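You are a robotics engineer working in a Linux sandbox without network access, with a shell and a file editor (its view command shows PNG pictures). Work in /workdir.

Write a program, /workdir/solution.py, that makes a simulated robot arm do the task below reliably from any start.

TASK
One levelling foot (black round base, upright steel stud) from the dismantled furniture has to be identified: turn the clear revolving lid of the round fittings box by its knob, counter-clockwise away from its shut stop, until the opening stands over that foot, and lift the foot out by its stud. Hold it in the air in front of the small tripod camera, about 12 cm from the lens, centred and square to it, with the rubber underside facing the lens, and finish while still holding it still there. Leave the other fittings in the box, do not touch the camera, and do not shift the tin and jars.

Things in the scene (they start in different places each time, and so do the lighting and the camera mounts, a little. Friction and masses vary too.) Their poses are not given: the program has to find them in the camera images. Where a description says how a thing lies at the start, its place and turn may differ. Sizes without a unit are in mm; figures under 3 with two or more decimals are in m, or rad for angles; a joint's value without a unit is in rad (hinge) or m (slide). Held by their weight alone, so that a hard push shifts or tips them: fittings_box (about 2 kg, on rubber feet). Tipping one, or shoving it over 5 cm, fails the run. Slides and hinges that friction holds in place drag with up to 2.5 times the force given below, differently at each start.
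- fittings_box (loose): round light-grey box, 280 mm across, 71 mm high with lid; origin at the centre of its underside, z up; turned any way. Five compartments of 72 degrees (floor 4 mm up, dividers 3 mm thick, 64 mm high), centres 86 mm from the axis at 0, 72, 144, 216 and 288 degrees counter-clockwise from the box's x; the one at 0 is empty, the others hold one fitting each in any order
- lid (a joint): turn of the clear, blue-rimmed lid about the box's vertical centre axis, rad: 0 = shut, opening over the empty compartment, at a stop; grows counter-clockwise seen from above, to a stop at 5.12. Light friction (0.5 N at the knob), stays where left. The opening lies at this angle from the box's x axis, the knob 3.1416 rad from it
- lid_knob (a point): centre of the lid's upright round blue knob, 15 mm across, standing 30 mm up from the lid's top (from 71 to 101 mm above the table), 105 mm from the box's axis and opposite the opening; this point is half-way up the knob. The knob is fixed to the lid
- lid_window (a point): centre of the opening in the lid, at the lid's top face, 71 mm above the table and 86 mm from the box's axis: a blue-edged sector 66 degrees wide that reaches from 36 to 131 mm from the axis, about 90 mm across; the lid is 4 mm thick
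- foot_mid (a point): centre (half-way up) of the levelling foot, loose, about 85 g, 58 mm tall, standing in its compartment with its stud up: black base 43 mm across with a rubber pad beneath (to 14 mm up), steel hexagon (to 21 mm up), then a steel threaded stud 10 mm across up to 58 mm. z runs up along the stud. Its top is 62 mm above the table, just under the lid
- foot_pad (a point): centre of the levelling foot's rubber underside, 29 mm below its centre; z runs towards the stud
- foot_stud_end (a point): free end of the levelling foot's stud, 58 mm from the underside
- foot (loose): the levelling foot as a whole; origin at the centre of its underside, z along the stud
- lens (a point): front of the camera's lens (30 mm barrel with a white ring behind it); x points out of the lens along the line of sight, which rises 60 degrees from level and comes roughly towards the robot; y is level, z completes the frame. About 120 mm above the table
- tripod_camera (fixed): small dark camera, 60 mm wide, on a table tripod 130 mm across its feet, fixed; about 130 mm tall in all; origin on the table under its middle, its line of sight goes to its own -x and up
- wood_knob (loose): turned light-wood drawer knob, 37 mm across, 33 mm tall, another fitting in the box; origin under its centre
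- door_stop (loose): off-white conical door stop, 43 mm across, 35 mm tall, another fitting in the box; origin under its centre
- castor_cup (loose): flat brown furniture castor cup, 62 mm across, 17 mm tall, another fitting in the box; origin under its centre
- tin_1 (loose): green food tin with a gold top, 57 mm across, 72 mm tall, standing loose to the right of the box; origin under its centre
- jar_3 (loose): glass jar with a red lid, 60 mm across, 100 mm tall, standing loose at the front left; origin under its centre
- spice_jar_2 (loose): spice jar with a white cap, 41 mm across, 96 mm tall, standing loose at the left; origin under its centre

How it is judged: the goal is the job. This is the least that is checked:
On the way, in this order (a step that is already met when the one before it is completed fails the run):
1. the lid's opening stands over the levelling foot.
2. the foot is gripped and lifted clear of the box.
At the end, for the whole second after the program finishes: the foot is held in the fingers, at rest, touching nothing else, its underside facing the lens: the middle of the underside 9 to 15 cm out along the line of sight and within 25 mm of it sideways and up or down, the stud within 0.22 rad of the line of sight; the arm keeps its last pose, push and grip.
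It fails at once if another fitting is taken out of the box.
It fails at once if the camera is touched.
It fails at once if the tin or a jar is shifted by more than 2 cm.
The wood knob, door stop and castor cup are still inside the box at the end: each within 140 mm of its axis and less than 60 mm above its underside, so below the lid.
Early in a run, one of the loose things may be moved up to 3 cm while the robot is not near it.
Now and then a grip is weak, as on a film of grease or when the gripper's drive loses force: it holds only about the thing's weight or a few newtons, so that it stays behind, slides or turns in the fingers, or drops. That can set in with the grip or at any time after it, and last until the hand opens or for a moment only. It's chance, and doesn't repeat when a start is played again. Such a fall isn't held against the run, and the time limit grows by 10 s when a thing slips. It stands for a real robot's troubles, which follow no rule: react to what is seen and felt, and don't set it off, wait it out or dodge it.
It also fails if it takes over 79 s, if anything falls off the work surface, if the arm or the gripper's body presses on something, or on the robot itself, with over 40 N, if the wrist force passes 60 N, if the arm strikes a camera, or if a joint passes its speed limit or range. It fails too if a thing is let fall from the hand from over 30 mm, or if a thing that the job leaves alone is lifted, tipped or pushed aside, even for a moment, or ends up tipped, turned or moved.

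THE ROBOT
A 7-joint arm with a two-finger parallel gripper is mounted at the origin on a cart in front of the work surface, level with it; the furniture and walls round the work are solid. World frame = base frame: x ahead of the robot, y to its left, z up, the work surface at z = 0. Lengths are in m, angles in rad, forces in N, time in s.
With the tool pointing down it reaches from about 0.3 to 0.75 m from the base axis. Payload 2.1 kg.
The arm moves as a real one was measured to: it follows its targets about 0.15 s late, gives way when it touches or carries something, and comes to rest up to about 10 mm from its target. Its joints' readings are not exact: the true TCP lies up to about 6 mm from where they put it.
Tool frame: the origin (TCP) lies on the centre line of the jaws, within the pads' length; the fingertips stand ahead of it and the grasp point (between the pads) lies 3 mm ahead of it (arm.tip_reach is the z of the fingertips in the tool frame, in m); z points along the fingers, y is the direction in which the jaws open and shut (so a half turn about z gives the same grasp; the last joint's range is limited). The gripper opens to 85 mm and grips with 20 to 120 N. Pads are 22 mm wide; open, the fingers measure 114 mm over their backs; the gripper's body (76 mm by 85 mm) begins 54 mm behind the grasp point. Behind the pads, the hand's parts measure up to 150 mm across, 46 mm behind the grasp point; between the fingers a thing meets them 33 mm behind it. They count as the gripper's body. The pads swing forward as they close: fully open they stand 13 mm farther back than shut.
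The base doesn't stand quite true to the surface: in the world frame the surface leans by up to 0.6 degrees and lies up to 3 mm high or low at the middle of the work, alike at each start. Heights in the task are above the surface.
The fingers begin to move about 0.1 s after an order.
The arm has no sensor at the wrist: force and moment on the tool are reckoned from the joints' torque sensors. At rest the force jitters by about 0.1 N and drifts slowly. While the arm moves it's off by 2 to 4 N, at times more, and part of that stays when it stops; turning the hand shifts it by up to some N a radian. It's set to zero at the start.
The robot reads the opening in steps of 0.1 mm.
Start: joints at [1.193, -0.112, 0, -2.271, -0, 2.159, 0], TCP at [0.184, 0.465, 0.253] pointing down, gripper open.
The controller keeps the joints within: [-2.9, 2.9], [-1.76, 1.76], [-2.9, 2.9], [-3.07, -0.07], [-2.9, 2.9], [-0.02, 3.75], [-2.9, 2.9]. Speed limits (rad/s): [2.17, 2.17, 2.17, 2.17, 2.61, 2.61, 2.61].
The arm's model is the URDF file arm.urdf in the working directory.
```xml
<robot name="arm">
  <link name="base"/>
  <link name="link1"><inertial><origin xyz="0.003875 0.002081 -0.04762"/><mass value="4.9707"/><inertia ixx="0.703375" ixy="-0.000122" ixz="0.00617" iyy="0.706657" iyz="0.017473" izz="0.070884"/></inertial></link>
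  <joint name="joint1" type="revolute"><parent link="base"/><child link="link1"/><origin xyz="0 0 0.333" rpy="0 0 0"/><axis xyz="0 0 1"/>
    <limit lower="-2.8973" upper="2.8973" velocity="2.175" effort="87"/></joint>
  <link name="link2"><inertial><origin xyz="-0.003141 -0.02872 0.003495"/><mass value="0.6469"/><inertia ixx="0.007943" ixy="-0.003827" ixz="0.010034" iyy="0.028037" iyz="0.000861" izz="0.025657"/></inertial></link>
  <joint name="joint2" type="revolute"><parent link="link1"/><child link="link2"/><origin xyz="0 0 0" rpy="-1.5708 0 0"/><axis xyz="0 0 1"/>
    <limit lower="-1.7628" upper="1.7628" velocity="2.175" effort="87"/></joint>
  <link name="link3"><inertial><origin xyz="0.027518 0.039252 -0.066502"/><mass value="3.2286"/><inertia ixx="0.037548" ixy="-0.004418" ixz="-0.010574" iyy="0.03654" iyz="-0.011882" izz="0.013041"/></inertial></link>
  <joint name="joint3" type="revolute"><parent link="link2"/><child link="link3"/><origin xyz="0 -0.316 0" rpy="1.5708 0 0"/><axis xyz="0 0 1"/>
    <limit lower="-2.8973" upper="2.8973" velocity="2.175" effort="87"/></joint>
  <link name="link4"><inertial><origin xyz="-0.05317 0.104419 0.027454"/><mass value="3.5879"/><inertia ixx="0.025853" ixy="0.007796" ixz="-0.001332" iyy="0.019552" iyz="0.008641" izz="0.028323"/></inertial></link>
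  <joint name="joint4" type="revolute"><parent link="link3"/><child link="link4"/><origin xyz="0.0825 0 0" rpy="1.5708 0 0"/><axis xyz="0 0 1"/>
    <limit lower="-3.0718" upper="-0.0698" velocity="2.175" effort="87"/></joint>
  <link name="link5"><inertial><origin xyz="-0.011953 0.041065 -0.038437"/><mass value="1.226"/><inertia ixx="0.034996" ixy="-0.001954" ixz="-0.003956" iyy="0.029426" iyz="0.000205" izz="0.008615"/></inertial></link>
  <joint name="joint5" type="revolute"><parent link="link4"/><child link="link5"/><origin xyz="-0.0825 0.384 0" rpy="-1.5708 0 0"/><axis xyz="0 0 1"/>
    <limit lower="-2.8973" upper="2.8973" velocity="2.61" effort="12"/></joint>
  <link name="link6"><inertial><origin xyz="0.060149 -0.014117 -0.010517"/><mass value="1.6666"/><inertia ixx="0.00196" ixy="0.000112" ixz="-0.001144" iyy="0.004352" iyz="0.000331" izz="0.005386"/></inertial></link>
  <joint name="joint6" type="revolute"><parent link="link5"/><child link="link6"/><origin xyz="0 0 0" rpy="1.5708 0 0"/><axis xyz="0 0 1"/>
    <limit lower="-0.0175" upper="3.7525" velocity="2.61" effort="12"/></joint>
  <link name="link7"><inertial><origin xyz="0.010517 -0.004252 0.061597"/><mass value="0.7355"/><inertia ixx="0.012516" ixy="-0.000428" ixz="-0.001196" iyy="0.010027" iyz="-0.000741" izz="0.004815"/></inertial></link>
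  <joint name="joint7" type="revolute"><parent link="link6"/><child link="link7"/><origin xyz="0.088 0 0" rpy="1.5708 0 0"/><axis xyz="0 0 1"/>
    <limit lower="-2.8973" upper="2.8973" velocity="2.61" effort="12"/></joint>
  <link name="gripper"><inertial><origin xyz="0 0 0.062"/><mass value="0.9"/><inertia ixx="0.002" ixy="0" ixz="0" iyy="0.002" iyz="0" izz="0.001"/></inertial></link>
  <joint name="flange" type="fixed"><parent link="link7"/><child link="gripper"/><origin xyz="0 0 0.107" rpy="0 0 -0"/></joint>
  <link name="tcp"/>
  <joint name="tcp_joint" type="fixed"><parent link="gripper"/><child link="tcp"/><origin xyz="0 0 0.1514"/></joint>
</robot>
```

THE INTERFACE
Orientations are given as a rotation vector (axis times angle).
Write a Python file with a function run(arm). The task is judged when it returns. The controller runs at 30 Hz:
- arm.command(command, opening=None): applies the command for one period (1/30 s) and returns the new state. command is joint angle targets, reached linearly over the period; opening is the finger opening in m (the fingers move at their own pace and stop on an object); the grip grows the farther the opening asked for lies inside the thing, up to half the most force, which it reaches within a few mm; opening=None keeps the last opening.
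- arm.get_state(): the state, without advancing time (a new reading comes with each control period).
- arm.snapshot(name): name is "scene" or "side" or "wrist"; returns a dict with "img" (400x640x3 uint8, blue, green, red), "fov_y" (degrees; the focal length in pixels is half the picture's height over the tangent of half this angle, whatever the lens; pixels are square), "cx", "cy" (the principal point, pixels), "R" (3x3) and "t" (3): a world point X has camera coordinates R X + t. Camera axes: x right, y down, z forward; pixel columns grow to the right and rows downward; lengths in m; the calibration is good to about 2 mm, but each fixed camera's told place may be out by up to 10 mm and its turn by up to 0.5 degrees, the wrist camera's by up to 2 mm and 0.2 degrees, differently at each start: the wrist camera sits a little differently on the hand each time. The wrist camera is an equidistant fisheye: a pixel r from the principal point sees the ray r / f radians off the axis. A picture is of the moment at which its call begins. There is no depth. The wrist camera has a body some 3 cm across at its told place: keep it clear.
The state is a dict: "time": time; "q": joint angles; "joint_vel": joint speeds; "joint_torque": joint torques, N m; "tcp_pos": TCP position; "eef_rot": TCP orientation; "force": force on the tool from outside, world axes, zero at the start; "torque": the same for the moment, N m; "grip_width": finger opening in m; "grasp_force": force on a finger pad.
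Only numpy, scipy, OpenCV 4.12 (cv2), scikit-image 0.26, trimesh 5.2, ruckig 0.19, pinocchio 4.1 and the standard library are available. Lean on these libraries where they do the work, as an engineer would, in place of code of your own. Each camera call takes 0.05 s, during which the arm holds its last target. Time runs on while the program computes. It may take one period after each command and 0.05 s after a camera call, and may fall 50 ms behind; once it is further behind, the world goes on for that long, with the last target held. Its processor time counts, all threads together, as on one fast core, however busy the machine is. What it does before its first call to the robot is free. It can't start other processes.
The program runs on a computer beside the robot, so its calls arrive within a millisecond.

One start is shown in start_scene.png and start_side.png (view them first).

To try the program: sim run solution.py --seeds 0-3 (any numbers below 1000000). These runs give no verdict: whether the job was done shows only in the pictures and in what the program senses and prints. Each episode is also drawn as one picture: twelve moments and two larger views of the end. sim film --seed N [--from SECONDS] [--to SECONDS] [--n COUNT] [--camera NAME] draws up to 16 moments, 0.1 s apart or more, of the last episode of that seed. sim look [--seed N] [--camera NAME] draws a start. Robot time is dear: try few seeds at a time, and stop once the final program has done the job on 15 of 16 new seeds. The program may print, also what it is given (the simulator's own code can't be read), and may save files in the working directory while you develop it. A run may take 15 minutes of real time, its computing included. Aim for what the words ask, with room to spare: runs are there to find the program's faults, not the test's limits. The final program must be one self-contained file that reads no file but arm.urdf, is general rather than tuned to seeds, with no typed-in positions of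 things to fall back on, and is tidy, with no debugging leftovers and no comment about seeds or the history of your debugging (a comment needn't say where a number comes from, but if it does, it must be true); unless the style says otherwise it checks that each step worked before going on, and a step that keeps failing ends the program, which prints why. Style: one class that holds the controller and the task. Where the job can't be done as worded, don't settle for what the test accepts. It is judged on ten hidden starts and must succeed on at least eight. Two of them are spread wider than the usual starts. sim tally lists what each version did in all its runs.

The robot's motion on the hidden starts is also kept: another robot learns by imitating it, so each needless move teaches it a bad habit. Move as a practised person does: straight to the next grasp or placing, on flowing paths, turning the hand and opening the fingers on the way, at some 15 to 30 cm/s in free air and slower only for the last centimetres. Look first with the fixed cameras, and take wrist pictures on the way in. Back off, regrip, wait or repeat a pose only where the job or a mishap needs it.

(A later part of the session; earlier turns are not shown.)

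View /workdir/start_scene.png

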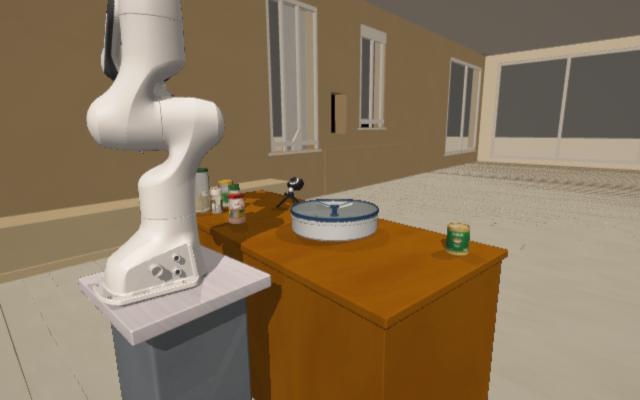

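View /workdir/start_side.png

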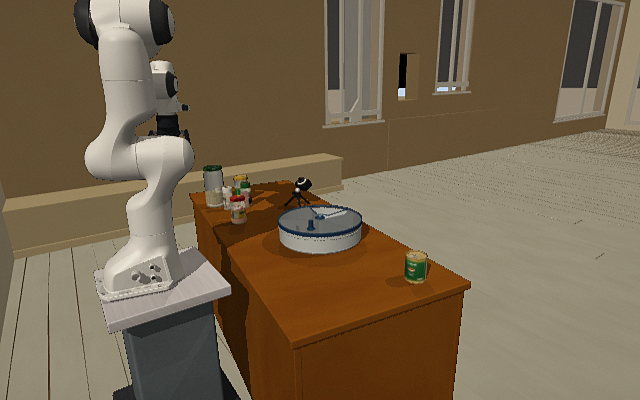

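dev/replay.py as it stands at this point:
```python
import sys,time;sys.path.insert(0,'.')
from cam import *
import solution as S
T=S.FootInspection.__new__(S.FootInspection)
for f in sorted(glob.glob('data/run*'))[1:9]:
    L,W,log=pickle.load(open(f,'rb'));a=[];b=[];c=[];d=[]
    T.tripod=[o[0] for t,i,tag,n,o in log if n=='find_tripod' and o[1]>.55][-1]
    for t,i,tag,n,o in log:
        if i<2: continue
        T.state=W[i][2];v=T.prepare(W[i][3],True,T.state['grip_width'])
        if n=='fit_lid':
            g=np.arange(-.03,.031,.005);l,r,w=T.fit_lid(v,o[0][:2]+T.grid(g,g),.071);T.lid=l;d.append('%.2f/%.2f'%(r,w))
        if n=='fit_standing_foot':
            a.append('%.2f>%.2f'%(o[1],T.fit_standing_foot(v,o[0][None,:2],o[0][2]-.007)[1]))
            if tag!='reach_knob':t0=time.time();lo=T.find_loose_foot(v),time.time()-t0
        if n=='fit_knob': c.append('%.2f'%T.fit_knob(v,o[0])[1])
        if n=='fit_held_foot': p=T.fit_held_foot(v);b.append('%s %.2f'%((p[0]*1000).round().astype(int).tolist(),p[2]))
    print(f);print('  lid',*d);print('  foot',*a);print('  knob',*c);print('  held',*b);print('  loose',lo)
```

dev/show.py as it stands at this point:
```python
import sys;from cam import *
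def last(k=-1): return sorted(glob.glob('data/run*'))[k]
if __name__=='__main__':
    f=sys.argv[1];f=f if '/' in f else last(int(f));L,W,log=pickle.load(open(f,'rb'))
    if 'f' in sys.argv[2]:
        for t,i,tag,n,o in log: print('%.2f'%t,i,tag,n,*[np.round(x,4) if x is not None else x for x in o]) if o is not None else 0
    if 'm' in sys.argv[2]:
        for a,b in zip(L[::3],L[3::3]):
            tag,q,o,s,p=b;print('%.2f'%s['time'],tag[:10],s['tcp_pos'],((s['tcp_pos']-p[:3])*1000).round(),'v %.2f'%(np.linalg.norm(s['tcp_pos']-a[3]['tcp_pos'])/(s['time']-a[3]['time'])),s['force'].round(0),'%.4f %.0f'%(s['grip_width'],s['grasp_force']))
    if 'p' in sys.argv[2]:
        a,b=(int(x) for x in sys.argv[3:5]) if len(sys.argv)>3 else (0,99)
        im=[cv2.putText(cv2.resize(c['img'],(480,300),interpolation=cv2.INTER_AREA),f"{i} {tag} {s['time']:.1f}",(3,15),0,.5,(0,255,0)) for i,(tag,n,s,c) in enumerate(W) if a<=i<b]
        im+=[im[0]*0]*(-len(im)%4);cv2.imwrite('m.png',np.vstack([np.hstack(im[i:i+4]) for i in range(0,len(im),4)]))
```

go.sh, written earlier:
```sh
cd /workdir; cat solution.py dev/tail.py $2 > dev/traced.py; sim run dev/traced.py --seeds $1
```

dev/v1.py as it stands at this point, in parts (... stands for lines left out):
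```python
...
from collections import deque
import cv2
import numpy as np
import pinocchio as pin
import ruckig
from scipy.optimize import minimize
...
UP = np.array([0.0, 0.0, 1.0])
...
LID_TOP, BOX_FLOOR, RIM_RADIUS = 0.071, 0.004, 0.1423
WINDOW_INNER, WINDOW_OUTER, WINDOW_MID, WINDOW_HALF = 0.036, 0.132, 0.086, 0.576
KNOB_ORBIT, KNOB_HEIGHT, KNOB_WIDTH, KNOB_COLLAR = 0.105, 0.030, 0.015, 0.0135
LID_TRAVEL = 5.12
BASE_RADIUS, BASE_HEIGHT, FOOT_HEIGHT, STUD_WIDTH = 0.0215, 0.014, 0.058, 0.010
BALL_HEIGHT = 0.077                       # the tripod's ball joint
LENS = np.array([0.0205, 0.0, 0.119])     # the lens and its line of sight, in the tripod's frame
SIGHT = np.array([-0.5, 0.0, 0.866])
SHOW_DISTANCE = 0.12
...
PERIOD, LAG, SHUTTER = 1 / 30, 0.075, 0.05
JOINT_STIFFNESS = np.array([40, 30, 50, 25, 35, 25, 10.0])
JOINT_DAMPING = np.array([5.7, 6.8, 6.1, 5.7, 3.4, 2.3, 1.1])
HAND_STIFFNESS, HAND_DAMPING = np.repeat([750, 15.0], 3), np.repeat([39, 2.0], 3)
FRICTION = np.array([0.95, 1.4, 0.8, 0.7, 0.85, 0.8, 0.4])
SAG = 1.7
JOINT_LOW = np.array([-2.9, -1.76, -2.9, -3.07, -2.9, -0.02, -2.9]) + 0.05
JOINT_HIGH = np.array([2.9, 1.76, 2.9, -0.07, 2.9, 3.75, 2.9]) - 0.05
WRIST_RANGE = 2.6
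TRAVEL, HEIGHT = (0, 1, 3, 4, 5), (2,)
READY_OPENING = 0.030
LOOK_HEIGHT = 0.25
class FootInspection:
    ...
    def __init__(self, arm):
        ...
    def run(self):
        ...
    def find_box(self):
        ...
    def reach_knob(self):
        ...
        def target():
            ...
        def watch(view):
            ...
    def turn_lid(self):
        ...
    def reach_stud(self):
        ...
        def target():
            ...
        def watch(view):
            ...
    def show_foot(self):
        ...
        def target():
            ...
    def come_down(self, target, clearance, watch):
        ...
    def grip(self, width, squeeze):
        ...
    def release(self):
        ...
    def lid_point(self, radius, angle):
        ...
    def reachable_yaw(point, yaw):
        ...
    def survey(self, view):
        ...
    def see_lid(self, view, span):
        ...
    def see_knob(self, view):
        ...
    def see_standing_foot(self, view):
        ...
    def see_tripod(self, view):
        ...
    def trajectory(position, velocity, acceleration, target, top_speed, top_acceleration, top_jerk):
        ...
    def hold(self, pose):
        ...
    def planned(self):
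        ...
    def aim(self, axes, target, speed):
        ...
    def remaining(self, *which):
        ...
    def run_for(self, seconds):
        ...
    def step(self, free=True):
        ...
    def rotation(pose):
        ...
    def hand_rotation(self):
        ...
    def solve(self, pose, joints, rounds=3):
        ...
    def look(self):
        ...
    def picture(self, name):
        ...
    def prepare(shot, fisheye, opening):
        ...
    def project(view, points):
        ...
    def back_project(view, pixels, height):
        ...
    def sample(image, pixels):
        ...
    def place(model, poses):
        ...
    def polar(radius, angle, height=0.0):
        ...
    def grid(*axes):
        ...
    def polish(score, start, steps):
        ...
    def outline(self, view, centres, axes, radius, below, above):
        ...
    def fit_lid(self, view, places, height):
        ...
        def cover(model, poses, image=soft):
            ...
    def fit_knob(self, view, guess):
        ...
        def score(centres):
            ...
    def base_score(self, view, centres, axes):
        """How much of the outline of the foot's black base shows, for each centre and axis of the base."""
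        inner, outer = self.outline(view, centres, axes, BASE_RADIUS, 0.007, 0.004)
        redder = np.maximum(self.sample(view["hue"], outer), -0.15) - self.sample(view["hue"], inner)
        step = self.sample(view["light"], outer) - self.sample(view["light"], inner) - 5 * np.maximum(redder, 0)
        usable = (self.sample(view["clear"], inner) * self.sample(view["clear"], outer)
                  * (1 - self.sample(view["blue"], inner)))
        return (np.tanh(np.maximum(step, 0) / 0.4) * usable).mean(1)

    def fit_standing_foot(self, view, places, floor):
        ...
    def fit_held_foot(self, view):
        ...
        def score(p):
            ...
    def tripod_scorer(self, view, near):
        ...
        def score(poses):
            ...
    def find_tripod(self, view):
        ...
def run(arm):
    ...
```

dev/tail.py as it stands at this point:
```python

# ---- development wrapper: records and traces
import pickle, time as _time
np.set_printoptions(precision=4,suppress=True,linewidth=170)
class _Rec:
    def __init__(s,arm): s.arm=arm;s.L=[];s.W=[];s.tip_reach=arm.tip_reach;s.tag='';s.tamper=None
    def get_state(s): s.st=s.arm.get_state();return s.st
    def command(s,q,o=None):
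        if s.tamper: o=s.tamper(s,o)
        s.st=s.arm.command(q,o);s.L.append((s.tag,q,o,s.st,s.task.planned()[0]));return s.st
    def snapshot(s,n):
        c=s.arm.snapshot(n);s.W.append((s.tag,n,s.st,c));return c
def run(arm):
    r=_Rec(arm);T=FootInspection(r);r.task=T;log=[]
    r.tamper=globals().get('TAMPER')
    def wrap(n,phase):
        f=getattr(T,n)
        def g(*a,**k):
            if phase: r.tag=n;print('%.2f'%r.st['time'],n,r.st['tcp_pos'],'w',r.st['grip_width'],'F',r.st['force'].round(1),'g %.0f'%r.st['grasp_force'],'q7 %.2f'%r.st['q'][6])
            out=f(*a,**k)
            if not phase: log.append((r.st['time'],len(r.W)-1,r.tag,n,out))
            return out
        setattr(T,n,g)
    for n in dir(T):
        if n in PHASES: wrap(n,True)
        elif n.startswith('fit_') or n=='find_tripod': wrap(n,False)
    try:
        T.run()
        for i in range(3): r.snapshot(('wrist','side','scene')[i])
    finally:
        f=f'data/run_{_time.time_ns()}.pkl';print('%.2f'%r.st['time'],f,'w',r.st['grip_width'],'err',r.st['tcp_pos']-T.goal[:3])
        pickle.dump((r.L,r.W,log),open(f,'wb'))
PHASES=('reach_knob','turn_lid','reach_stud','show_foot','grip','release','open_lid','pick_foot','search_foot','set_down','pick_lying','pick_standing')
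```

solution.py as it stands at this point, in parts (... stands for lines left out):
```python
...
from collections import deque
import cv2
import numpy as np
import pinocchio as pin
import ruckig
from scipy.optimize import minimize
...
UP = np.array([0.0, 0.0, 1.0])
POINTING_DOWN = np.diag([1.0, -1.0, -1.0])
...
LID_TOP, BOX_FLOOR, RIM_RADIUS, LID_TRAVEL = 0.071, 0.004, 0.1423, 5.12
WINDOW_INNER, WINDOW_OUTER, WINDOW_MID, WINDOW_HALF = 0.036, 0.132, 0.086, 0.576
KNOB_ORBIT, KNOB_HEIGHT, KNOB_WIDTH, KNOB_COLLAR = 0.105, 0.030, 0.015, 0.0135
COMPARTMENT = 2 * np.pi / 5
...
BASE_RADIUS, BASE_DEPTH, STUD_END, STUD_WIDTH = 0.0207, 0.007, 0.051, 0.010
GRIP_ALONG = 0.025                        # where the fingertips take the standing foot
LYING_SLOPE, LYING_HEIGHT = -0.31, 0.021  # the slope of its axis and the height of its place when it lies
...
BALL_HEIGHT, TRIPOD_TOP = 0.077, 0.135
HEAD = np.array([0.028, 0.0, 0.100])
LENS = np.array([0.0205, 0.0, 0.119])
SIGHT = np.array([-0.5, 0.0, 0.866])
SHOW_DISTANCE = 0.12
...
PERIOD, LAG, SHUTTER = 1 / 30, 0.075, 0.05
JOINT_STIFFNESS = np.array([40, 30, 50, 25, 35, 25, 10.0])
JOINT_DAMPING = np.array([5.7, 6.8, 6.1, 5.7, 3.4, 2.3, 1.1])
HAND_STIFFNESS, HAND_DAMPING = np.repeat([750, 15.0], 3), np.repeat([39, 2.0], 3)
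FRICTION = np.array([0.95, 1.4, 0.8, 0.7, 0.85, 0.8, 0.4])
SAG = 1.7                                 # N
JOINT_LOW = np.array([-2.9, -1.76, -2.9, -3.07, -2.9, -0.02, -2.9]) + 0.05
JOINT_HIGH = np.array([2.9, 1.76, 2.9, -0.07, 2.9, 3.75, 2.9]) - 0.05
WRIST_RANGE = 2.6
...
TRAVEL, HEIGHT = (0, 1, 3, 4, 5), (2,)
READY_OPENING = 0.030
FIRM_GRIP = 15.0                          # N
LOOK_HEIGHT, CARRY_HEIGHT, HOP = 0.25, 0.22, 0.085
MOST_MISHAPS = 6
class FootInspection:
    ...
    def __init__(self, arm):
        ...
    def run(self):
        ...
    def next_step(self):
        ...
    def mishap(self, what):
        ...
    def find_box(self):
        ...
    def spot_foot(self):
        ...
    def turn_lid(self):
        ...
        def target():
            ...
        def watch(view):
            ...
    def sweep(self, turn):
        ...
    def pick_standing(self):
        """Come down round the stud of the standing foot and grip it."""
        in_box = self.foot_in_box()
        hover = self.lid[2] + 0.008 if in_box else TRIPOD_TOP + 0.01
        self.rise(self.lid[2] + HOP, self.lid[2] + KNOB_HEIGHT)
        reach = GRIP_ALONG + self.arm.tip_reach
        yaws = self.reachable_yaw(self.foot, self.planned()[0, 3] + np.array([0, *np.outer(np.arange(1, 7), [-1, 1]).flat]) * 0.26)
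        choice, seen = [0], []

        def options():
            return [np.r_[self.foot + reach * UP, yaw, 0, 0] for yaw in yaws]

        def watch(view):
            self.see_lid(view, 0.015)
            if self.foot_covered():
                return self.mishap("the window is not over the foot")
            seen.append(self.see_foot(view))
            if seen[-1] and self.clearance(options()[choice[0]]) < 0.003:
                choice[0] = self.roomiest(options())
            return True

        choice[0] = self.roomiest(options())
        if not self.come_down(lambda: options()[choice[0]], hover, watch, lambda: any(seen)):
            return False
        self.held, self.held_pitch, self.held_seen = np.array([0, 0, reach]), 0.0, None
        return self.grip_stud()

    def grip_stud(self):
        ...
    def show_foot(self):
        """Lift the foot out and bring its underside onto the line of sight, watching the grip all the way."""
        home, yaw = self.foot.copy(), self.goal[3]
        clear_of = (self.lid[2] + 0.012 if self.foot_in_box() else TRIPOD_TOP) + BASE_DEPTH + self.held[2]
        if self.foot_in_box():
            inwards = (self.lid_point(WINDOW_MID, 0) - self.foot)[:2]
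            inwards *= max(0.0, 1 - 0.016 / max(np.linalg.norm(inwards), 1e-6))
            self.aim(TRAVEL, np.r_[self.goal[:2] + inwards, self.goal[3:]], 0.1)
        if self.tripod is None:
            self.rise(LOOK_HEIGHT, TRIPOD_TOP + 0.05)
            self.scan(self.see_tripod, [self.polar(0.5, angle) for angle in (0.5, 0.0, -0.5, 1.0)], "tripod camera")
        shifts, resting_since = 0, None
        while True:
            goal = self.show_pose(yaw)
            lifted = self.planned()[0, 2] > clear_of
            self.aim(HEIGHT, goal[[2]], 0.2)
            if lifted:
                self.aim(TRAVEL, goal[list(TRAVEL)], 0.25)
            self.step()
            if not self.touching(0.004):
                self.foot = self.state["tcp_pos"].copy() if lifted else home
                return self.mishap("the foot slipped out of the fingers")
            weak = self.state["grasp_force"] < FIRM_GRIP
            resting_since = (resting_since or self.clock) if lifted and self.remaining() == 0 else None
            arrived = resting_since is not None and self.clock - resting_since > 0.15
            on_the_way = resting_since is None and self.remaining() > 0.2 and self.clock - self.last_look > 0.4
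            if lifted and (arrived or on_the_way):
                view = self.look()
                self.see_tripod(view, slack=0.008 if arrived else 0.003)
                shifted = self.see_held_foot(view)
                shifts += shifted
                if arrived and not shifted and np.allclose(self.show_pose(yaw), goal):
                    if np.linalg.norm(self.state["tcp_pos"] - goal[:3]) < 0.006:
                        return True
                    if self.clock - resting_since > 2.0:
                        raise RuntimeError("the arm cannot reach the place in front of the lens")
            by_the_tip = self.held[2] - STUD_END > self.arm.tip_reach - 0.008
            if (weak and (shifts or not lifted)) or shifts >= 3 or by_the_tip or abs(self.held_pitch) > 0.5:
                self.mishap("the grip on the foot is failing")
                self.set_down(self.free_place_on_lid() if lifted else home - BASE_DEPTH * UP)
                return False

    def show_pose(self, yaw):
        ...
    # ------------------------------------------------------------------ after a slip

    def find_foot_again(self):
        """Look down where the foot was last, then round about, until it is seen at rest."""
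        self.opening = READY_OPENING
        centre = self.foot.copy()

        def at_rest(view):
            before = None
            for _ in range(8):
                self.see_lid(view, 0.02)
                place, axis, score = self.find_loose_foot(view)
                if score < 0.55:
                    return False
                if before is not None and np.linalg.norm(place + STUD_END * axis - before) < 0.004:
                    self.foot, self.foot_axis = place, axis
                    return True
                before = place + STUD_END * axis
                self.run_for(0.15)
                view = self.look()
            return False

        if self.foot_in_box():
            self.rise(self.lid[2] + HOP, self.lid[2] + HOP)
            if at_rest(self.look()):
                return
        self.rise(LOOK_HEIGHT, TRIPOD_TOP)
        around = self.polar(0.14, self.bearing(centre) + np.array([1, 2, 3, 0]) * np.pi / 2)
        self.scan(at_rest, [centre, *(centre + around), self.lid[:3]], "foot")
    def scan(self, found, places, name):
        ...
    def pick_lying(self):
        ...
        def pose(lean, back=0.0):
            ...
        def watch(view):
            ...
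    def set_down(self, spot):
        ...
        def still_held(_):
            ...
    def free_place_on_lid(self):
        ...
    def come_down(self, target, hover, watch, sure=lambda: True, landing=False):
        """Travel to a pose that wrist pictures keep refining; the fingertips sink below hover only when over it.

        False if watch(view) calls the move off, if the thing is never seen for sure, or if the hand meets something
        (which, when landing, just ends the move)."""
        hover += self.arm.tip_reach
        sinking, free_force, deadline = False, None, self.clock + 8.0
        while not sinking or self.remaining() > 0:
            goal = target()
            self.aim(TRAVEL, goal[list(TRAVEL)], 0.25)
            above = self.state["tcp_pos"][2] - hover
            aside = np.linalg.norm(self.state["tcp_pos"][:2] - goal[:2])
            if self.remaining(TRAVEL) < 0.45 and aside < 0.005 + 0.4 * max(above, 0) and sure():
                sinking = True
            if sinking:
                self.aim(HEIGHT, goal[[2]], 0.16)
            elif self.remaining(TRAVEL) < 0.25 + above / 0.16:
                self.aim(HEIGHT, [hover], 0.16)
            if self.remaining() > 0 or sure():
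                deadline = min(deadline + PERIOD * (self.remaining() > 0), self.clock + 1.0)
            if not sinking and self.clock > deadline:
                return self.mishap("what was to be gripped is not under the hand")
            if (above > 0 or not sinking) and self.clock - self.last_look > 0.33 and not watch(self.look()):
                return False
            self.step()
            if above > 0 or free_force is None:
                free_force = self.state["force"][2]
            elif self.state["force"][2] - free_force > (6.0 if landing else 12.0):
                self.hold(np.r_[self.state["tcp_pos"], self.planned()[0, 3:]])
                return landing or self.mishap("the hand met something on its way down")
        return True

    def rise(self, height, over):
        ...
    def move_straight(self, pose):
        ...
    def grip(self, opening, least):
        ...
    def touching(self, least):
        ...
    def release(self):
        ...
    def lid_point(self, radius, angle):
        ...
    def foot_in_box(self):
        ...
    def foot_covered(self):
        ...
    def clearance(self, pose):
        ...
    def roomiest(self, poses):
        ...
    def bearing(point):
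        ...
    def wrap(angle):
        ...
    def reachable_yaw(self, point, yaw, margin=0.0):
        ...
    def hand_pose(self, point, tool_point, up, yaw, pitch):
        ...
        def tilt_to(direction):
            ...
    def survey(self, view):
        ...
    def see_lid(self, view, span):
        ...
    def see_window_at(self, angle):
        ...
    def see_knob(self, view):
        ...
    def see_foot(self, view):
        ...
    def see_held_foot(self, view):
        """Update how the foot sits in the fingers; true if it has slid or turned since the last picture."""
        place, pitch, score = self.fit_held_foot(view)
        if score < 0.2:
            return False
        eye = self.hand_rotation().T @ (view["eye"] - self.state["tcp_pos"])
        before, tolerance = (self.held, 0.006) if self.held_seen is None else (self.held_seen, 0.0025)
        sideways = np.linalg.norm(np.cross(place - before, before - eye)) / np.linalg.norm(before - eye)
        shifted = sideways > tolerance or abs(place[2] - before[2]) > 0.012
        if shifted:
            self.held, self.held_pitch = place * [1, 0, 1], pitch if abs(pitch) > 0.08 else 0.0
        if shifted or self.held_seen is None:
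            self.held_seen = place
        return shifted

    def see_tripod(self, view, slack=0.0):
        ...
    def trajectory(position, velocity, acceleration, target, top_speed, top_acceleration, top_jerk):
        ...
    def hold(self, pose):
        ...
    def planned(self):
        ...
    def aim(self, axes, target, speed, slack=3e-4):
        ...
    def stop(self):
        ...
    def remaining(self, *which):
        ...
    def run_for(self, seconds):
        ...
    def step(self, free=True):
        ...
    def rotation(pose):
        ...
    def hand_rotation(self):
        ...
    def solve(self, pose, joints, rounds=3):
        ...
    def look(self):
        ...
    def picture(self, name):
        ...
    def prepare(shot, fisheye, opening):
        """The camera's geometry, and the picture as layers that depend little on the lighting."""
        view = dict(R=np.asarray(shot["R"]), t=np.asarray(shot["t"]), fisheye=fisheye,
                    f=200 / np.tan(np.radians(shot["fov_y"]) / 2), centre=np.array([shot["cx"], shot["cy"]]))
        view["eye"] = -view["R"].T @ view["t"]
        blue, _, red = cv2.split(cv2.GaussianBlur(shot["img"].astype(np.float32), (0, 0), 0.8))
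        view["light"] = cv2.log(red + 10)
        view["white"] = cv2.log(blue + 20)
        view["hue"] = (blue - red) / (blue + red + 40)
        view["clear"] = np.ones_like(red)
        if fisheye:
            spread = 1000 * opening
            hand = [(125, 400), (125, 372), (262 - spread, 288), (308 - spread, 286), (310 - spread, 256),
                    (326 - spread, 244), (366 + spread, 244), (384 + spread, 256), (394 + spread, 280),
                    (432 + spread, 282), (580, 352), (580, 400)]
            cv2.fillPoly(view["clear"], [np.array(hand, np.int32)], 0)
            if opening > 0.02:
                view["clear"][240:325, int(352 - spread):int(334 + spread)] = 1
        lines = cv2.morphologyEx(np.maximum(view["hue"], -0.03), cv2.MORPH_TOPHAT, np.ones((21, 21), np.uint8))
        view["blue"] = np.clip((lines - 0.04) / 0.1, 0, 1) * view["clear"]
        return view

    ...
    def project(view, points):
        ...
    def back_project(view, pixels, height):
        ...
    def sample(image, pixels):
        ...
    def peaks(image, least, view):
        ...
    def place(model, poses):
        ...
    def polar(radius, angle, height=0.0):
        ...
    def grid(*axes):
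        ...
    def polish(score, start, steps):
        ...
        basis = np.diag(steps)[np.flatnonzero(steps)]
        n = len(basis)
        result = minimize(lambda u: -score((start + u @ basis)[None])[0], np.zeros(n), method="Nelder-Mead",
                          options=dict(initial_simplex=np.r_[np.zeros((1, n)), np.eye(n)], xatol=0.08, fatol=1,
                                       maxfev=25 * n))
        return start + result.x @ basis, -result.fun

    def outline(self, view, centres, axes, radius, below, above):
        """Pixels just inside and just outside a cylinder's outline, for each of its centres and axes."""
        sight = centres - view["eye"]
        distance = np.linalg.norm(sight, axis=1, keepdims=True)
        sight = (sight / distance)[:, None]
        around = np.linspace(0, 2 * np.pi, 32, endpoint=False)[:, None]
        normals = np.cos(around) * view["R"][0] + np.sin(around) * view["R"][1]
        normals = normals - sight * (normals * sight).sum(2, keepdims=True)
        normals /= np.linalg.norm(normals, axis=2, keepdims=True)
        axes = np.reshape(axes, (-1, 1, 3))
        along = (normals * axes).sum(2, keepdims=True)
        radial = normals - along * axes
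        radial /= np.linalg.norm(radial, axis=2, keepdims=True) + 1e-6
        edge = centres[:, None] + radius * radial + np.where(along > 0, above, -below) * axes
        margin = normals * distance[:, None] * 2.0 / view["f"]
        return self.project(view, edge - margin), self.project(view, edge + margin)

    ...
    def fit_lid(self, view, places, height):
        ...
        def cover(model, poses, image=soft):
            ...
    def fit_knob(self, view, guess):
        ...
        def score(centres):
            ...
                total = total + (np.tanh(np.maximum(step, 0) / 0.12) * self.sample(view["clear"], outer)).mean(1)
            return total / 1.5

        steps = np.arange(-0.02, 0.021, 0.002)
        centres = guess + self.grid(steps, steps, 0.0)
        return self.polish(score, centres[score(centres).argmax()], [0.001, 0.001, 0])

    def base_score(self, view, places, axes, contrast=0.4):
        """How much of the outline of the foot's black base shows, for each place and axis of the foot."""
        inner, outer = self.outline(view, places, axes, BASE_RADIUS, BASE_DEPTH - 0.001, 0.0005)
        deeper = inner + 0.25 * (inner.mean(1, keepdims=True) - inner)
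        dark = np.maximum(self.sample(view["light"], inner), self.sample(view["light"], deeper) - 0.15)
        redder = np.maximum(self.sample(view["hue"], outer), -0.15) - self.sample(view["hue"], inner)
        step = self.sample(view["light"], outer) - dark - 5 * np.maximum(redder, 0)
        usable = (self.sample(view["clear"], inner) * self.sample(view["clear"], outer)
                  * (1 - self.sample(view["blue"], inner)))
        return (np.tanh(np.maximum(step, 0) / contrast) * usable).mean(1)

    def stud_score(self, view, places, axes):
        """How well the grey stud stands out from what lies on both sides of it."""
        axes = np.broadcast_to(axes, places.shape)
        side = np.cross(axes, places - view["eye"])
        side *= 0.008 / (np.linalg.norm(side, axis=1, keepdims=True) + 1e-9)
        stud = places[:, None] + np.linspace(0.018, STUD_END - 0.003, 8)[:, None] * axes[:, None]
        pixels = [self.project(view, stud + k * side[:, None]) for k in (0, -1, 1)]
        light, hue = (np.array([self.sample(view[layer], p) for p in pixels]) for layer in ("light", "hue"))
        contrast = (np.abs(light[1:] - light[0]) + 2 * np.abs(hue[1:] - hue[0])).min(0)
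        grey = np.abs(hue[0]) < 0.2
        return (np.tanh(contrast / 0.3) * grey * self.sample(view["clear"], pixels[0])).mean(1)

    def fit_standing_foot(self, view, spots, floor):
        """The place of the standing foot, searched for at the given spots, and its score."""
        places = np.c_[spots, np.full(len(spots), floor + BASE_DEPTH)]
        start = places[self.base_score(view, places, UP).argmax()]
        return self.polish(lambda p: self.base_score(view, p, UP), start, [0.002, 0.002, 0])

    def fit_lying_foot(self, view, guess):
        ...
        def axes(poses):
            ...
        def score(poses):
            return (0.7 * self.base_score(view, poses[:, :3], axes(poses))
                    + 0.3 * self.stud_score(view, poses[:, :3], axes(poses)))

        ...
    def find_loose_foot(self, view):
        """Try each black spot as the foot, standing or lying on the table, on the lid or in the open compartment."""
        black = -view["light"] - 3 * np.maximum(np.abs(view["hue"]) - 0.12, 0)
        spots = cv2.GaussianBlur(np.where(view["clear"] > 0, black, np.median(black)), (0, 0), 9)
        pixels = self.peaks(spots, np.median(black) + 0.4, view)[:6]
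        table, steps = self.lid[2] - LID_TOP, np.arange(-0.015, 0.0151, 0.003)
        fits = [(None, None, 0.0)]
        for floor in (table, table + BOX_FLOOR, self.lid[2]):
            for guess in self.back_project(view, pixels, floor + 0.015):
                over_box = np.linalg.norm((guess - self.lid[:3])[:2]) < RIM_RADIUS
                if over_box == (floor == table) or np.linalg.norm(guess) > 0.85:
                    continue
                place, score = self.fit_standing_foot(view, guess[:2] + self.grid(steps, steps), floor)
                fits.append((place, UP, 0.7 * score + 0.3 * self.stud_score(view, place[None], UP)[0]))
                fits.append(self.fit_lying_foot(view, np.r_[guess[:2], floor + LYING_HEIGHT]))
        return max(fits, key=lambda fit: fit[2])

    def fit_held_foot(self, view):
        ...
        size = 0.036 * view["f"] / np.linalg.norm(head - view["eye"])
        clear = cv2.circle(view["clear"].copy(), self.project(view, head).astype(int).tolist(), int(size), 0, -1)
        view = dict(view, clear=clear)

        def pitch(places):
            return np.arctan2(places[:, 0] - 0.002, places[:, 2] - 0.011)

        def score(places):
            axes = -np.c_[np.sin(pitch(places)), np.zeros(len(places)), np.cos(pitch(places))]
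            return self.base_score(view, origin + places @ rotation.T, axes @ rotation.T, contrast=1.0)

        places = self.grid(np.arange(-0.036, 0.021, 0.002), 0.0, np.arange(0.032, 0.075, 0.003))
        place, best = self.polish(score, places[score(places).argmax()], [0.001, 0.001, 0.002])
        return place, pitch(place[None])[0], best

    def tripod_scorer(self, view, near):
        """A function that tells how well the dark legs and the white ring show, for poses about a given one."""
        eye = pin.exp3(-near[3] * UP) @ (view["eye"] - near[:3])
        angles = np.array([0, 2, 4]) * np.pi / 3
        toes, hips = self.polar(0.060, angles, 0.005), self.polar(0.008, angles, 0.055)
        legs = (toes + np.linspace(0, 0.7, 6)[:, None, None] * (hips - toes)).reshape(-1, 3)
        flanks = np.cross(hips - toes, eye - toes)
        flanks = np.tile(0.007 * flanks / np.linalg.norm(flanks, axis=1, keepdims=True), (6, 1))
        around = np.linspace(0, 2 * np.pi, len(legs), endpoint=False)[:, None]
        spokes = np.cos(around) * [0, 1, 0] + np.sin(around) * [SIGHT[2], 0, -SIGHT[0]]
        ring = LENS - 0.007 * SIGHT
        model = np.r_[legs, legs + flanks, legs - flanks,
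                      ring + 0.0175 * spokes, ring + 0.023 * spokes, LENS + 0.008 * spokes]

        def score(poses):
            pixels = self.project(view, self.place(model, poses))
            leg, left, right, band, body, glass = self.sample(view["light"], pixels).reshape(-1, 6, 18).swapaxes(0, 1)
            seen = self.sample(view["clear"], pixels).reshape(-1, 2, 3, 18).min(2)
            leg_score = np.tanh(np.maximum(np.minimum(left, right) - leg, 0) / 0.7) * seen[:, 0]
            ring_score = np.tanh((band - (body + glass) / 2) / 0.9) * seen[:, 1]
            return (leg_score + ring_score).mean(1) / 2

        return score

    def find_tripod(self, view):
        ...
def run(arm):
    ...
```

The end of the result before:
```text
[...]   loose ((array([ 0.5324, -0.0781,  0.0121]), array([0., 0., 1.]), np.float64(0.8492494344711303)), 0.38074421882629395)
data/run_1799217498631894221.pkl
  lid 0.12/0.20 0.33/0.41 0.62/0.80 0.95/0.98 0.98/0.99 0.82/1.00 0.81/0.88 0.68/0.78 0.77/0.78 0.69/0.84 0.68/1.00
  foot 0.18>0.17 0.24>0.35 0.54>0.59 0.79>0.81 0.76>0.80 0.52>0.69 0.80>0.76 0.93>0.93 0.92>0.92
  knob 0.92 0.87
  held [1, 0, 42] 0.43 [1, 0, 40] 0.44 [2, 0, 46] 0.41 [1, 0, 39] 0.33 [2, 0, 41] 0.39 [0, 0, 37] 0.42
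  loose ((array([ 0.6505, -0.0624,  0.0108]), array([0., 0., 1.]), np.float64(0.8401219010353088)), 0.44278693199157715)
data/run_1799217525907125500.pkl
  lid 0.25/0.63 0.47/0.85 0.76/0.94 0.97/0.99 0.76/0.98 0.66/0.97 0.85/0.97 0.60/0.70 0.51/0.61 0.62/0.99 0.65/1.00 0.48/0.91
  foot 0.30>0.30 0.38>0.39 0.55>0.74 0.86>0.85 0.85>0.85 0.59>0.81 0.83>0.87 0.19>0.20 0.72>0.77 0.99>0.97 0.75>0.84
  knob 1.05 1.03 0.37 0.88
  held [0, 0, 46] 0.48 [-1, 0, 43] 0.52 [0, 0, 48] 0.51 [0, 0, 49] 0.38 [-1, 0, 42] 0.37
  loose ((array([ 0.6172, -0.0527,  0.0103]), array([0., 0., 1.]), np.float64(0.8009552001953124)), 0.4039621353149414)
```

```bash
cd /workdir; cat > dev/ed.py <<'E'
class Ed:
    def __init__(s): s.t=open('/workdir/solution.py').read()
    def rep(s,a,b):
        assert s.t.count(a)==1,(s.t.count(a),a);s.t=s.t.replace(a,b)
    def between(s,a,b,new):
        i=s.t.index(a);j=s.t.index(b,i);s.t=s.t[:i]+new+s.t[j:]
    def save(s): open('/workdir/solution.py','w').write(s.t)
E
PYTHONPATH=dev python - <<'E'
from ed import Ed
e=Ed()
e.rep("def outline(self, view, centres, axes, radius, below, above):","def outline(self, view, centres, axes, radius, below, above, count=32, pixels=2.0):")
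e.rep("np.linspace(0, 2 * np.pi, 32, endpoint=False)","np.linspace(0, 2 * np.pi, count, endpoint=False)")
e.rep("distance[:, None] * 2.0 /","distance[:, None] * pixels /")
e.rep('view["light"] = cv2.log(red + 10)','view["red"], view["light"] = red, cv2.log(red + 10)')
e.rep("def base_score(self, view, places, axes, contrast=0.4):","def base_score(self, view, places, axes):")
e.rep("/ contrast) * usable","/ 0.4) * usable")
e.between("        def score(places):\n            axes = -np.c_","    def tripod_scorer",'''        def in_world(places):
            axes = -np.c_[np.sin(pitch(places)), np.zeros(len(places)), np.cos(pitch(places))]
            return origin + places @ rotation.T, axes @ rotation.T

        def sharpness(places):
            inner, outer = self.outline(view, *in_world(places), BASE_RADIUS + 0.0005, BASE_DEPTH - 0.001, 0.0005,
                                        count=96, pixels=0.8)
            step = np.maximum(self.sample(view["red"], outer) - self.sample(view["red"], inner), 0)
            return (step ** 0.7 * self.sample(clear, outer)).mean(1)

        places = self.grid(np.arange(-0.036, 0.021, 0.002), 0.0, np.arange(0.032, 0.075, 0.003))
        places = places[np.argsort(-self.base_score(view, *in_world(places)))[:12]]
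        place, _ = self.polish(sharpness, places[sharpness(places).argmax()], [0.001, 0.001, 0.003])
        return place, pitch(place[None])[0], self.base_score(view, *in_world(place[None]))[0]

''')
e.between("    def stud_score","    def fit_standing_foot",'''    def foot_score_of(self, view, places, axes):
        """The base's score, with that of the grey stud beside it and of the hexagon where it faces the camera."""
        axes = np.broadcast_to(axes, places.shape)
        sight = view["eye"] - places
        side = np.cross(axes, sight)
        side *= 0.008 / (np.linalg.norm(side, axis=1, keepdims=True) + 1e-9)
        stud = places[:, None] + np.linspace(0.018, STUD_END - 0.003, 8)[:, None] * axes[:, None]
        pixels = [self.project(view, stud + k * side[:, None]) for k in (0, -1, 1)]
        light, hue = (np.array([self.sample(view[layer], p) for p in pixels]) for layer in ("light", "hue"))
        contrast = (np.abs(light[1:] - light[0]) + 2 * np.abs(hue[1:] - hue[0])).min(0)
        stud_score = (np.tanh(contrast / 0.3) * (np.abs(hue[0]) < 0.2) * self.sample(view["clear"], pixels[0])).mean(1)
        across = places[:, None] + np.array([[0], [-2], [2]]) * side[:, None]
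        middle, left, right = self.sample(view["light"], self.project(view, across)).T
        facing = (axes * sight).sum(1) > 0.6 * np.linalg.norm(sight, axis=1)
        bright = np.tanh(np.maximum(middle - (left + right) / 2, 0) / 0.3)
        return 0.75 * self.base_score(view, places, axes) + 0.3 * stud_score - 0.25 * np.abs(bright - facing)

'''.replace('foot_score_of','whole_foot_score'))
e.rep('''            return (0.7 * self.base_score(view, poses[:, :3], axes(poses))
                    + 0.3 * self.stud_score(view, poses[:, :3], axes(poses)))''','''            return self.whole_foot_score(view, poses[:, :3], axes(poses))''')
e.rep('''                place, score = self.fit_standing_foot(view, guess[:2] + self.grid(steps, steps), floor)
                fits.append((place, UP, 0.7 * score + 0.3 * self.stud_score(view, place[None], UP)[0]))''','''                place, _ = self.fit_standing_foot(view, guess[:2] + self.grid(steps, steps), floor)
                fits.append((place, UP, self.whole_foot_score(view, place[None], UP)[0]))''')
e.between("        def at_rest(view):","        if self.foot_in_box():\n            self.rise(self.lid[2] + HOP, self.lid[2] + HOP)",'''        def at_rest(view):
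            self.see_lid(view, 0.02)
            for _ in range(6):
                place, axis, score = self.find_loose_foot(view)
                if score < 0.55:
                    return False
                self.foot, self.foot_axis = place, axis
                view = self.look()
                if self.see_foot(view) and np.linalg.norm(self.foot - place) < 0.003:
                    return True
            return False

''')
e.save()
E
OMP_NUM_THREADS=1 python dev/replay.py | grep -e held -e loose; python dev/show.py data/run_1799217494830551952.pkl f | grep -v -e tripod -e held;python dev/show.py data/run_1799217497187830458.pkl f | grep -v -e tripod -e held
```

```text
  held [3, 0, 47] 0.42 [2, 0, 46] 0.49 [2, 0, 45] 0.49 [5, -1, 51] 0.20 [2, 0, 46] 0.32 [2, 0, 45] 0.37 [2, 0, 45] 0.39
  loose ((array([ 0.492 , -0.039 ,  0.0095]), array([0., 0., 1.]), np.float32(0.936621)), 0.4491140842437744)
  held [1, -1, 48] 0.54 [0, -1, 46] 0.50 [1, -1, 47] 0.51 [2, -1, 50] 0.44 [0, -1, 46] 0.42
  loose ((array([ 0.6458, -0.1413,  0.0095]), array([0., 0., 1.]), np.float32(0.88947916)), 0.388927698135376)
  held [1, -1, 44] 0.51 [1, -1, 45] 0.51 [0, -1, 44] 0.50 [1, -1, 45] 0.52 [1, -1, 45] 0.52 [0, -1, 45] 0.46 [1, -1, 44] 0.41 [0, -1, 44] 0.40
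  loose ((array([ 0.4441, -0.2467,  0.0093]), array([0., 0., 1.]), np.float32(0.89856625)), 0.49759888648986816)
  held [1, -1, 46] 0.52 [2, -1, 48] 0.54 [2, -1, 48] 0.55 [2, -1, 49] 0.54 [-2, 0, 39] 0.32 [1, -1, 46] 0.40 [1, -1, 45] 0.41 [1, -1, 45] 0.45
  loose ((array([ 0.5392, -0.3151,  0.0094]), array([0., 0., 1.]), np.float32(0.9201603)), 0.3420529365539551)
  held [2, -2, 47] 0.46 [2, -2, 47] 0.49 [2, -2, 46] 0.46 [2, -2, 47] 0.45 [14, -1, 74] 0.22
  loose ((array([ 0.4494, -0.0528,  0.0087]), array([0., 0., 1.]), np.float32(0.90986836)), 0.40505480766296387)
  held [2, -1, 47] 0.47 [2, -1, 48] 0.50 [2, -1, 48] 0.49 [2, -1, 47] 0.49 [2, -1, 47] 0.36 [13, 0, 70] 0.25
  loose ((array([ 0.5324, -0.0781,  0.0121]), array([0., 0., 1.]), np.float32(0.89370936)), 0.36037302017211914)
  held [3, 0, 47] 0.46 [3, 0, 46] 0.45 [3, 0, 46] 0.46 [2, 0, 42] 0.31 [3, 0, 46] 0.37 [3, 0, 46] 0.40
  loose ((array([ 0.6505, -0.0624,  0.0108]), array([0., 0., 1.]), np.float32(0.8862285)), 0.45606398582458496)
  held [0, 0, 47] 0.53 [0, 0, 47] 0.56 [0, 0, 48] 0.56 [0, 0, 48] 0.40 [0, 0, 47] 0.38
  loose ((array([ 0.6172, -0.0527,  0.0103]), array([0., 0., 1.]), np.float32(0.84274983)), 0.4075431823730469)
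0.00 0  fit_lid [ 0.5186  0.0224  0.0675 -1.0243] 0.6969 0.8213
0.00 1  fit_lid [ 0.5369  0.0278  0.0564 -0.94  ] 0.6404 0.5732
0.43 2 reach_knob fit_lid [ 0.5265  0.0086  0.0706 -1.0763] 0.2083 0.2273
0.82 3 reach_knob fit_lid [ 0.5328  0.0059  0.0642 -1.022 ] 0.3739 0.2444
1.20 4 reach_knob fit_lid [ 0.525   0.0068  0.0742 -1.0646] 0.8206 0.8542
1.20 4 reach_knob fit_standing_foot [ 0.458  -0.0473  0.0142] 0.5696
1.62 5 reach_knob fit_lid [ 0.5232  0.0048  0.0736 -1.0589] 0.9873 0.9913
1.62 5 reach_knob fit_standing_foot [ 0.4563 -0.0491  0.0136] 0.6674
1.62 5 reach_knob fit_knob [0.4689 0.0993 0.0736] 0.9744
2.03 6 reach_knob fit_lid [ 0.5233  0.0048  0.0717 -1.0393] 0.524 0.5845
2.03 6 reach_knob fit_standing_foot [ 0.4568 -0.0493  0.0117] 0.5751
2.03 6 reach_knob fit_knob [0.4691 0.098  0.0717] 1.0076
2.45 7 reach_knob fit_lid [0.524  0.0052 0.0696 2.6492] 0.2916 0.0
2.45 7 reach_knob fit_knob [0.444  0.1219 0.0717] 0.3128
2.87 8 reach_knob fit_lid [ 0.5217  0.0034  0.074  -1.0912] 0.435 0.2273
2.87 8 reach_knob fit_standing_foot [0.6156 0.0568 0.014 ] 0.2689
2.87 8 reach_knob fit_knob [0.4701 0.0991 0.074 ] 0.6778
3.28 9 reach_knob fit_lid [ 0.5205  0.003   0.0754 -1.023 ] 0.5386 0.4692
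3.28 9 reach_knob fit_standing_foot [0.4758 0.0706 0.0154] 0.2625
3.28 9 reach_knob fit_knob [0.4706 0.0969 0.0754] 0.8989
8.93 10 release fit_lid [ 0.5186 -0.0019  0.0708 -2.488 ] 0.5746 0.3772
8.93 10 release fit_standing_foot [ 0.4288 -0.0626  0.0108] 0.25
9.35 11 release fit_lid [ 0.518  -0.002   0.0706 -2.4852] 0.6245 0.4391
9.35 11 release fit_standing_foot [ 0.4534 -0.0562  0.0106] 0.4604
9.77 12 release fit_lid [ 0.5167  0.0003  0.0697 -2.4772] 0.7063 0.4802
9.77 12 release fit_standing_foot [ 0.4514 -0.0547  0.0097] 0.7449
10.18 13 release fit_lid [ 0.5162  0.0024  0.0688 -2.4819] 0.6042 0.6334
10.18 13 release fit_standing_foot [ 0.4501 -0.0526  0.0088] 0.9093
0.00 0  fit_lid [ 0.5602 -0.1396  0.0673 -0.6829] 0.781 0.6932
0.00 1  fit_lid [ 0.5558 -0.1418  0.0701 -0.8067] 0.4649 0.2762
0.43 2 reach_knob fit_lid [ 0.5153 -0.0971  0.0685  2.0706] 0.0036 0.0015
0.82 3 reach_knob fit_lid [ 0.564  -0.1556  0.0656  1.748 ] 0.1545 0.1607
1.20 4 reach_knob fit_lid [ 0.5638 -0.1544  0.0715 -0.7563] 0.4487 0.2273
1.20 4 reach_knob fit_standing_foot [ 0.5304 -0.0987  0.0115] 0.3007
1.58 5 reach_knob fit_lid [ 0.5595 -0.1527  0.0785 -0.7677] 0.6795 0.6194
1.58 5 reach_knob fit_standing_foot [ 0.5414 -0.0708  0.0185] 0.5317
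2.00 6 reach_knob fit_lid [ 0.5573 -0.1555  0.0778 -0.7417] 0.972 0.9565
2.00 6 reach_knob fit_standing_foot [ 0.5408 -0.076   0.0178] 0.836
2.00 6 reach_knob fit_knob [ 0.4773 -0.0814  0.0778] 1.018
2.42 7 reach_knob fit_lid [ 0.5545 -0.1556  0.0779 -0.7491] 0.6237 0.8277
2.42 7 reach_knob fit_standing_foot [ 0.5363 -0.0768  0.0179] 0.8579
2.42 7 reach_knob fit_knob [ 0.4741 -0.0833  0.0779] 0.9245
2.83 8 reach_knob fit_lid [ 0.5529 -0.1569  0.0725 -0.6356] 0.4952 0.2273
2.83 8 reach_knob fit_standing_foot [ 0.5381 -0.0761  0.0125] 0.3216
2.83 8 reach_knob fit_knob [ 0.4737 -0.085   0.0725] 0.8783
3.25 9 reach_knob fit_lid [ 0.5526 -0.1557  0.0711 -0.6242] 0.4875 0.1806
3.25 9 reach_knob fit_standing_foot [ 0.5067 -0.0913  0.0111] 0.3247
3.25 9 reach_knob fit_knob [ 0.4749 -0.0844  0.0711] 0.4947
7.30 10 release fit_lid [ 0.5444 -0.1596  0.0687  1.9495] 0.4585 0.0455
7.30 10 release fit_standing_foot [ 0.5063 -0.0989  0.0087] 0.0
7.72 11 release fit_lid [ 0.5441 -0.16    0.0704  1.9595] 0.5417 0.2034
7.72 11 release fit_standing_foot [ 0.551  -0.1051  0.0104] 0.0868
8.13 12 release fit_lid [ 0.5466 -0.1597  0.0723  1.8213] 0.6471 0.404
8.13 12 release fit_standing_foot [ 0.5316 -0.0819  0.0123] 0.2145
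8.55 13 release fit_lid [ 0.5497 -0.1589  0.0723  1.8389] 0.5599 0.6136
8.55 13 release fit_standing_foot [ 0.5339 -0.0797  0.0123] 0.8931
```

```bash
cd /workdir; PYTHONPATH=dev python - <<'E'
from ed import Ed
e=Ed()
e.rep("sinking, free_force, deadline = False, None, self.clock + 8.0","sinking, free_force, waited = False, None, 0.0")
e.between("            if self.remaining() > 0 or sure():",'                return self.mishap("what was',"""            if not sinking and self.remaining() < 0.45:
                waited += PERIOD
            if waited > 1.5:
""")
e.rep("""        place, pitch, score = self.fit_held_foot(view)
        if score < 0.2:
            return False
        eye = self.hand_rotation().T @ (view["eye"] - self.state["tcp_pos"])
        before, tolerance = (self.held, 0.006) if self.held_seen is None else (self.held_seen, 0.0025)
""","""        before, tolerance = (self.held, 0.006) if self.held_seen is None else (self.held_seen, 0.0025)
        place, pitch, score = self.fit_held_foot(view)
        if score < 0.3:
            return False
        eye = self.hand_rotation().T @ (view["eye"] - self.state["tcp_pos"])
""")
e.rep("""        yaws = self.reachable_yaw(self.foot, self.planned()[0, 3] + np.array([0, *np.outer(np.arange(1, 7), [-1, 1]).flat]) * 0.26)
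""","""        yaws = self.reachable_yaw(self.foot, self.planned()[0, 3] + 0.26 * np.array(sorted(range(-6, 7), key=abs)))
""")
e.save()
E
sed -i "s/^PHASES=.*/PHASES=('spot_foot','turn_lid','sweep','show_foot','grip_stud','find_foot_again','set_down','pick_lying','pick_standing')/; s/n=='find_tripod'/n in('find_tripod','find_loose_foot')/; s/if not phase: log/if not phase and not (r.tag=='find_foot_again' and n.endswith('ing_foot')): log/" dev/tail.py
mk(){ cat > dev/drop_$1.py <<E
def TAMPER(r,o,st={}):
    if r.tag=='show_foot':
        t=r.st['time']-st.setdefault('t0',r.st['time'])
        if $1<t<$1+.3: return .0115
    return o
E
}; for t in 0.2 1.0 1.7 2.4 3.0; do mk $t; done
sh dev/go.sh 1 dev/drop_0.2.py; sh dev/go.sh 2 dev/drop_1.0.py;  sh dev/go.sh 3 dev/drop_2.4.py
```

```text
seed 1: ran (19.44 s, 0.42 s of it while the program computed)
  peaks (forces smoothed over 0.04 s; joint_speed as a share of its limit): {'wrist_N': 34.59, 'joint_speed': 0.44}
  printed:
    0.00 spot_foot [0.1843 0.4643 0.2531] w 0.08536 F [0. 0. 0.] g 0 q7 -0.00
    1.58 turn_lid [0.4032 0.2373 0.2538] w 0.03003 F [-1.3  1.3 -0.6] g 0 q7 -0.04
    4.03 sweep [ 0.6473 -0.0243  0.102 ] w 0.01375 F [-3.1  1.4 -0.1] g 32 q7 -0.65
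    5.93 pick_standing [0.6261 0.0936 0.102 ] w 0.022000000000000002 F [1.2 1.9 0.8] g 0 q7 -1.59
    8.23 grip_stud [ 0.4922 -0.0389  0.0557] w 0.03003 F [2.7 2.8 1.9] g 0 q7 -1.86
    8.53 show_foot [ 0.4923 -0.0386  0.0559] w 0.00803 F [2.5 2.6 1.5] g 58 q7 -1.86
    Mishap at 8.9 s: the grip on the foot is failing
    8.90 set_down [ 0.4928 -0.0383  0.0649] w 0.01089 F [ 0.9  2.3 -0.3] g 0 q7 -1.86
    10.92 find_foot_again [ 0.4874 -0.0384  0.0694] w 0.023100000000000002 F [1.8 2.8 0.1] g 0 q7 -1.86
    12.59 pick_standing [ 0.4931 -0.0375  0.1515] w 0.03003 F [ 1.8  1.2 -0.6] g 0 q7 -1.86
    13.82 grip_stud [ 0.4877 -0.0382  0.0547] w 0.03003 F [ 2.3  3.4 -0.4] g 0 q7 -1.86
    14.12 show_foot [ 0.4879 -0.0382  0.055 ] w 0.00803 F [ 2.1  3.5 -0.9] g 58 q7 -1.86
    Done: the foot is held in front of the lens.
    17.94 data/run_1799218141338581640.pkl w 0.00803 err [-0.0016 -0.0016 -0.0009]
seed 1 drawn, picture: /workdir/pics/film_16_1.png
1 run
seed 2: ran (21.14 s, 0.26 s of it while the program computed)
  peaks (forces smoothed over 0.04 s; joint_speed as a share of its limit): {'wrist_N': 6.27, 'joint_speed': 0.73}
  printed:
    0.00 spot_foot [0.1843 0.4643 0.2531] w 0.08536 F [0. 0. 0.] g 0 q7 0.00
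    2.73 turn_lid [ 0.4295 -0.1048  0.2532] w 0.03003 F [ 0.7 -0.7  0.2] g 0 q7 -0.09
    4.77 sweep [ 0.5743 -0.2484  0.1008] w 0.01375 F [-0.2  0.   3. ] g 32 q7 -0.18
    7.37 pick_standing [ 0.3828 -0.2021  0.0993] w 0.022000000000000002 F [0.5 1.6 0.8] g 0 q7 -2.61
    9.77 grip_stud [ 0.5384 -0.3143  0.0571] w 0.03003 F [-0.2  0.1  1.9] g 0 q7 -2.60
    10.07 show_foot [ 0.5388 -0.3144  0.0574] w 0.00792 F [-0.9  0.   0.3] g 59 q7 -2.60
    Mishap at 11.3 s: the grip on the foot is failing
    11.32 set_down [ 0.539  -0.2764  0.233 ] w 0.011550000000000001 F [-0.4 -3.1  0.6] g 0 q7 -2.58
    Mishap at 11.7 s: the foot slipped out of the fingers
    11.73 find_foot_again [ 0.5287 -0.1773  0.2825] w 0.0 F [ 0.4  0.7 -0.5] g 0 q7 -2.52
    13.03 pick_standing [ 0.5139 -0.1506  0.3181] w 0.03003 F [ 0.3 -0.7  0.2] g 0 q7 -2.36
    15.24 grip_stud [ 0.546  -0.343   0.0561] w 0.03003 F [-1.1  1.1  0.7] g 0 q7 -2.61
    15.54 show_foot [ 0.5479 -0.3426  0.0571] w 0.00792 F [-1.   2.1  0.3] g 59 q7 -2.61
    Done: the foot is held in front of the lens.
    19.64 data/run_1799218188465267018.pkl w 0.00792 err [-0.0002 -0.0004 -0.0024]
seed 2 drawn, picture: /workdir/pics/film_17_2.png
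1 run
seed 3: stopped at 17.34 s: the arm or the gripper's body pressed on something with over 40 N (gripper body/arm wrist3 on camera_head_c1) (17.34 s, 0.09 s of it while the program computed)
  peaks (forces smoothed over 0.04 s; joint_speed as a share of its limit): {'wrist_N': 94.75, 'joint_speed': 0.95}
  printed:
    0.00 spot_foot [0.1843 0.4643 0.2531] w 0.08536 F [0. 0. 0.] g 0 q7 0.00
    2.35 turn_lid [0.4346 0.0127 0.2532] w 0.03003 F [-0.6 -0.4 -1.9] g 0 q7 -0.06
    4.58 sweep [ 0.4043 -0.2114  0.1012] w 0.013640000000000001 F [-3.3 -1.9  1.1] g 31 q7 0.85
    8.05 pick_standing [ 0.5738 -0.103   0.1023] w 0.022000000000000002 F [-0.1 -1.  -1.1] g 0 q7 -2.52
    10.38 grip_stud [ 0.4434 -0.246   0.0559] w 0.03003 F [-1.4 -1.6 -1.5] g 0 q7 -2.61
    10.68 show_foot [ 0.4444 -0.2454  0.0562] w 0.00792 F [-1.4 -1.6 -3.1] g 59 q7 -2.61
    Mishap at 13.6 s: the foot slipped out of the fingers
    13.60 find_foot_again [0.4999 0.2033 0.2692] w 0.00319 F [-0.5 -1.9 -3.5] g 0 q7 -1.81
    15.14 pick_lying [0.4853 0.2295 0.2697] w 0.03003 F [-1.7 -0.6 -2.1] g 0 q7 -1.66
    17.31 data/run_1799218213604935609.pkl w 0.03003 err [-0.1064 -0.007  -0.1686]
seed 3 drawn, picture: /workdir/pics/film_18_3.png
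1 run
```

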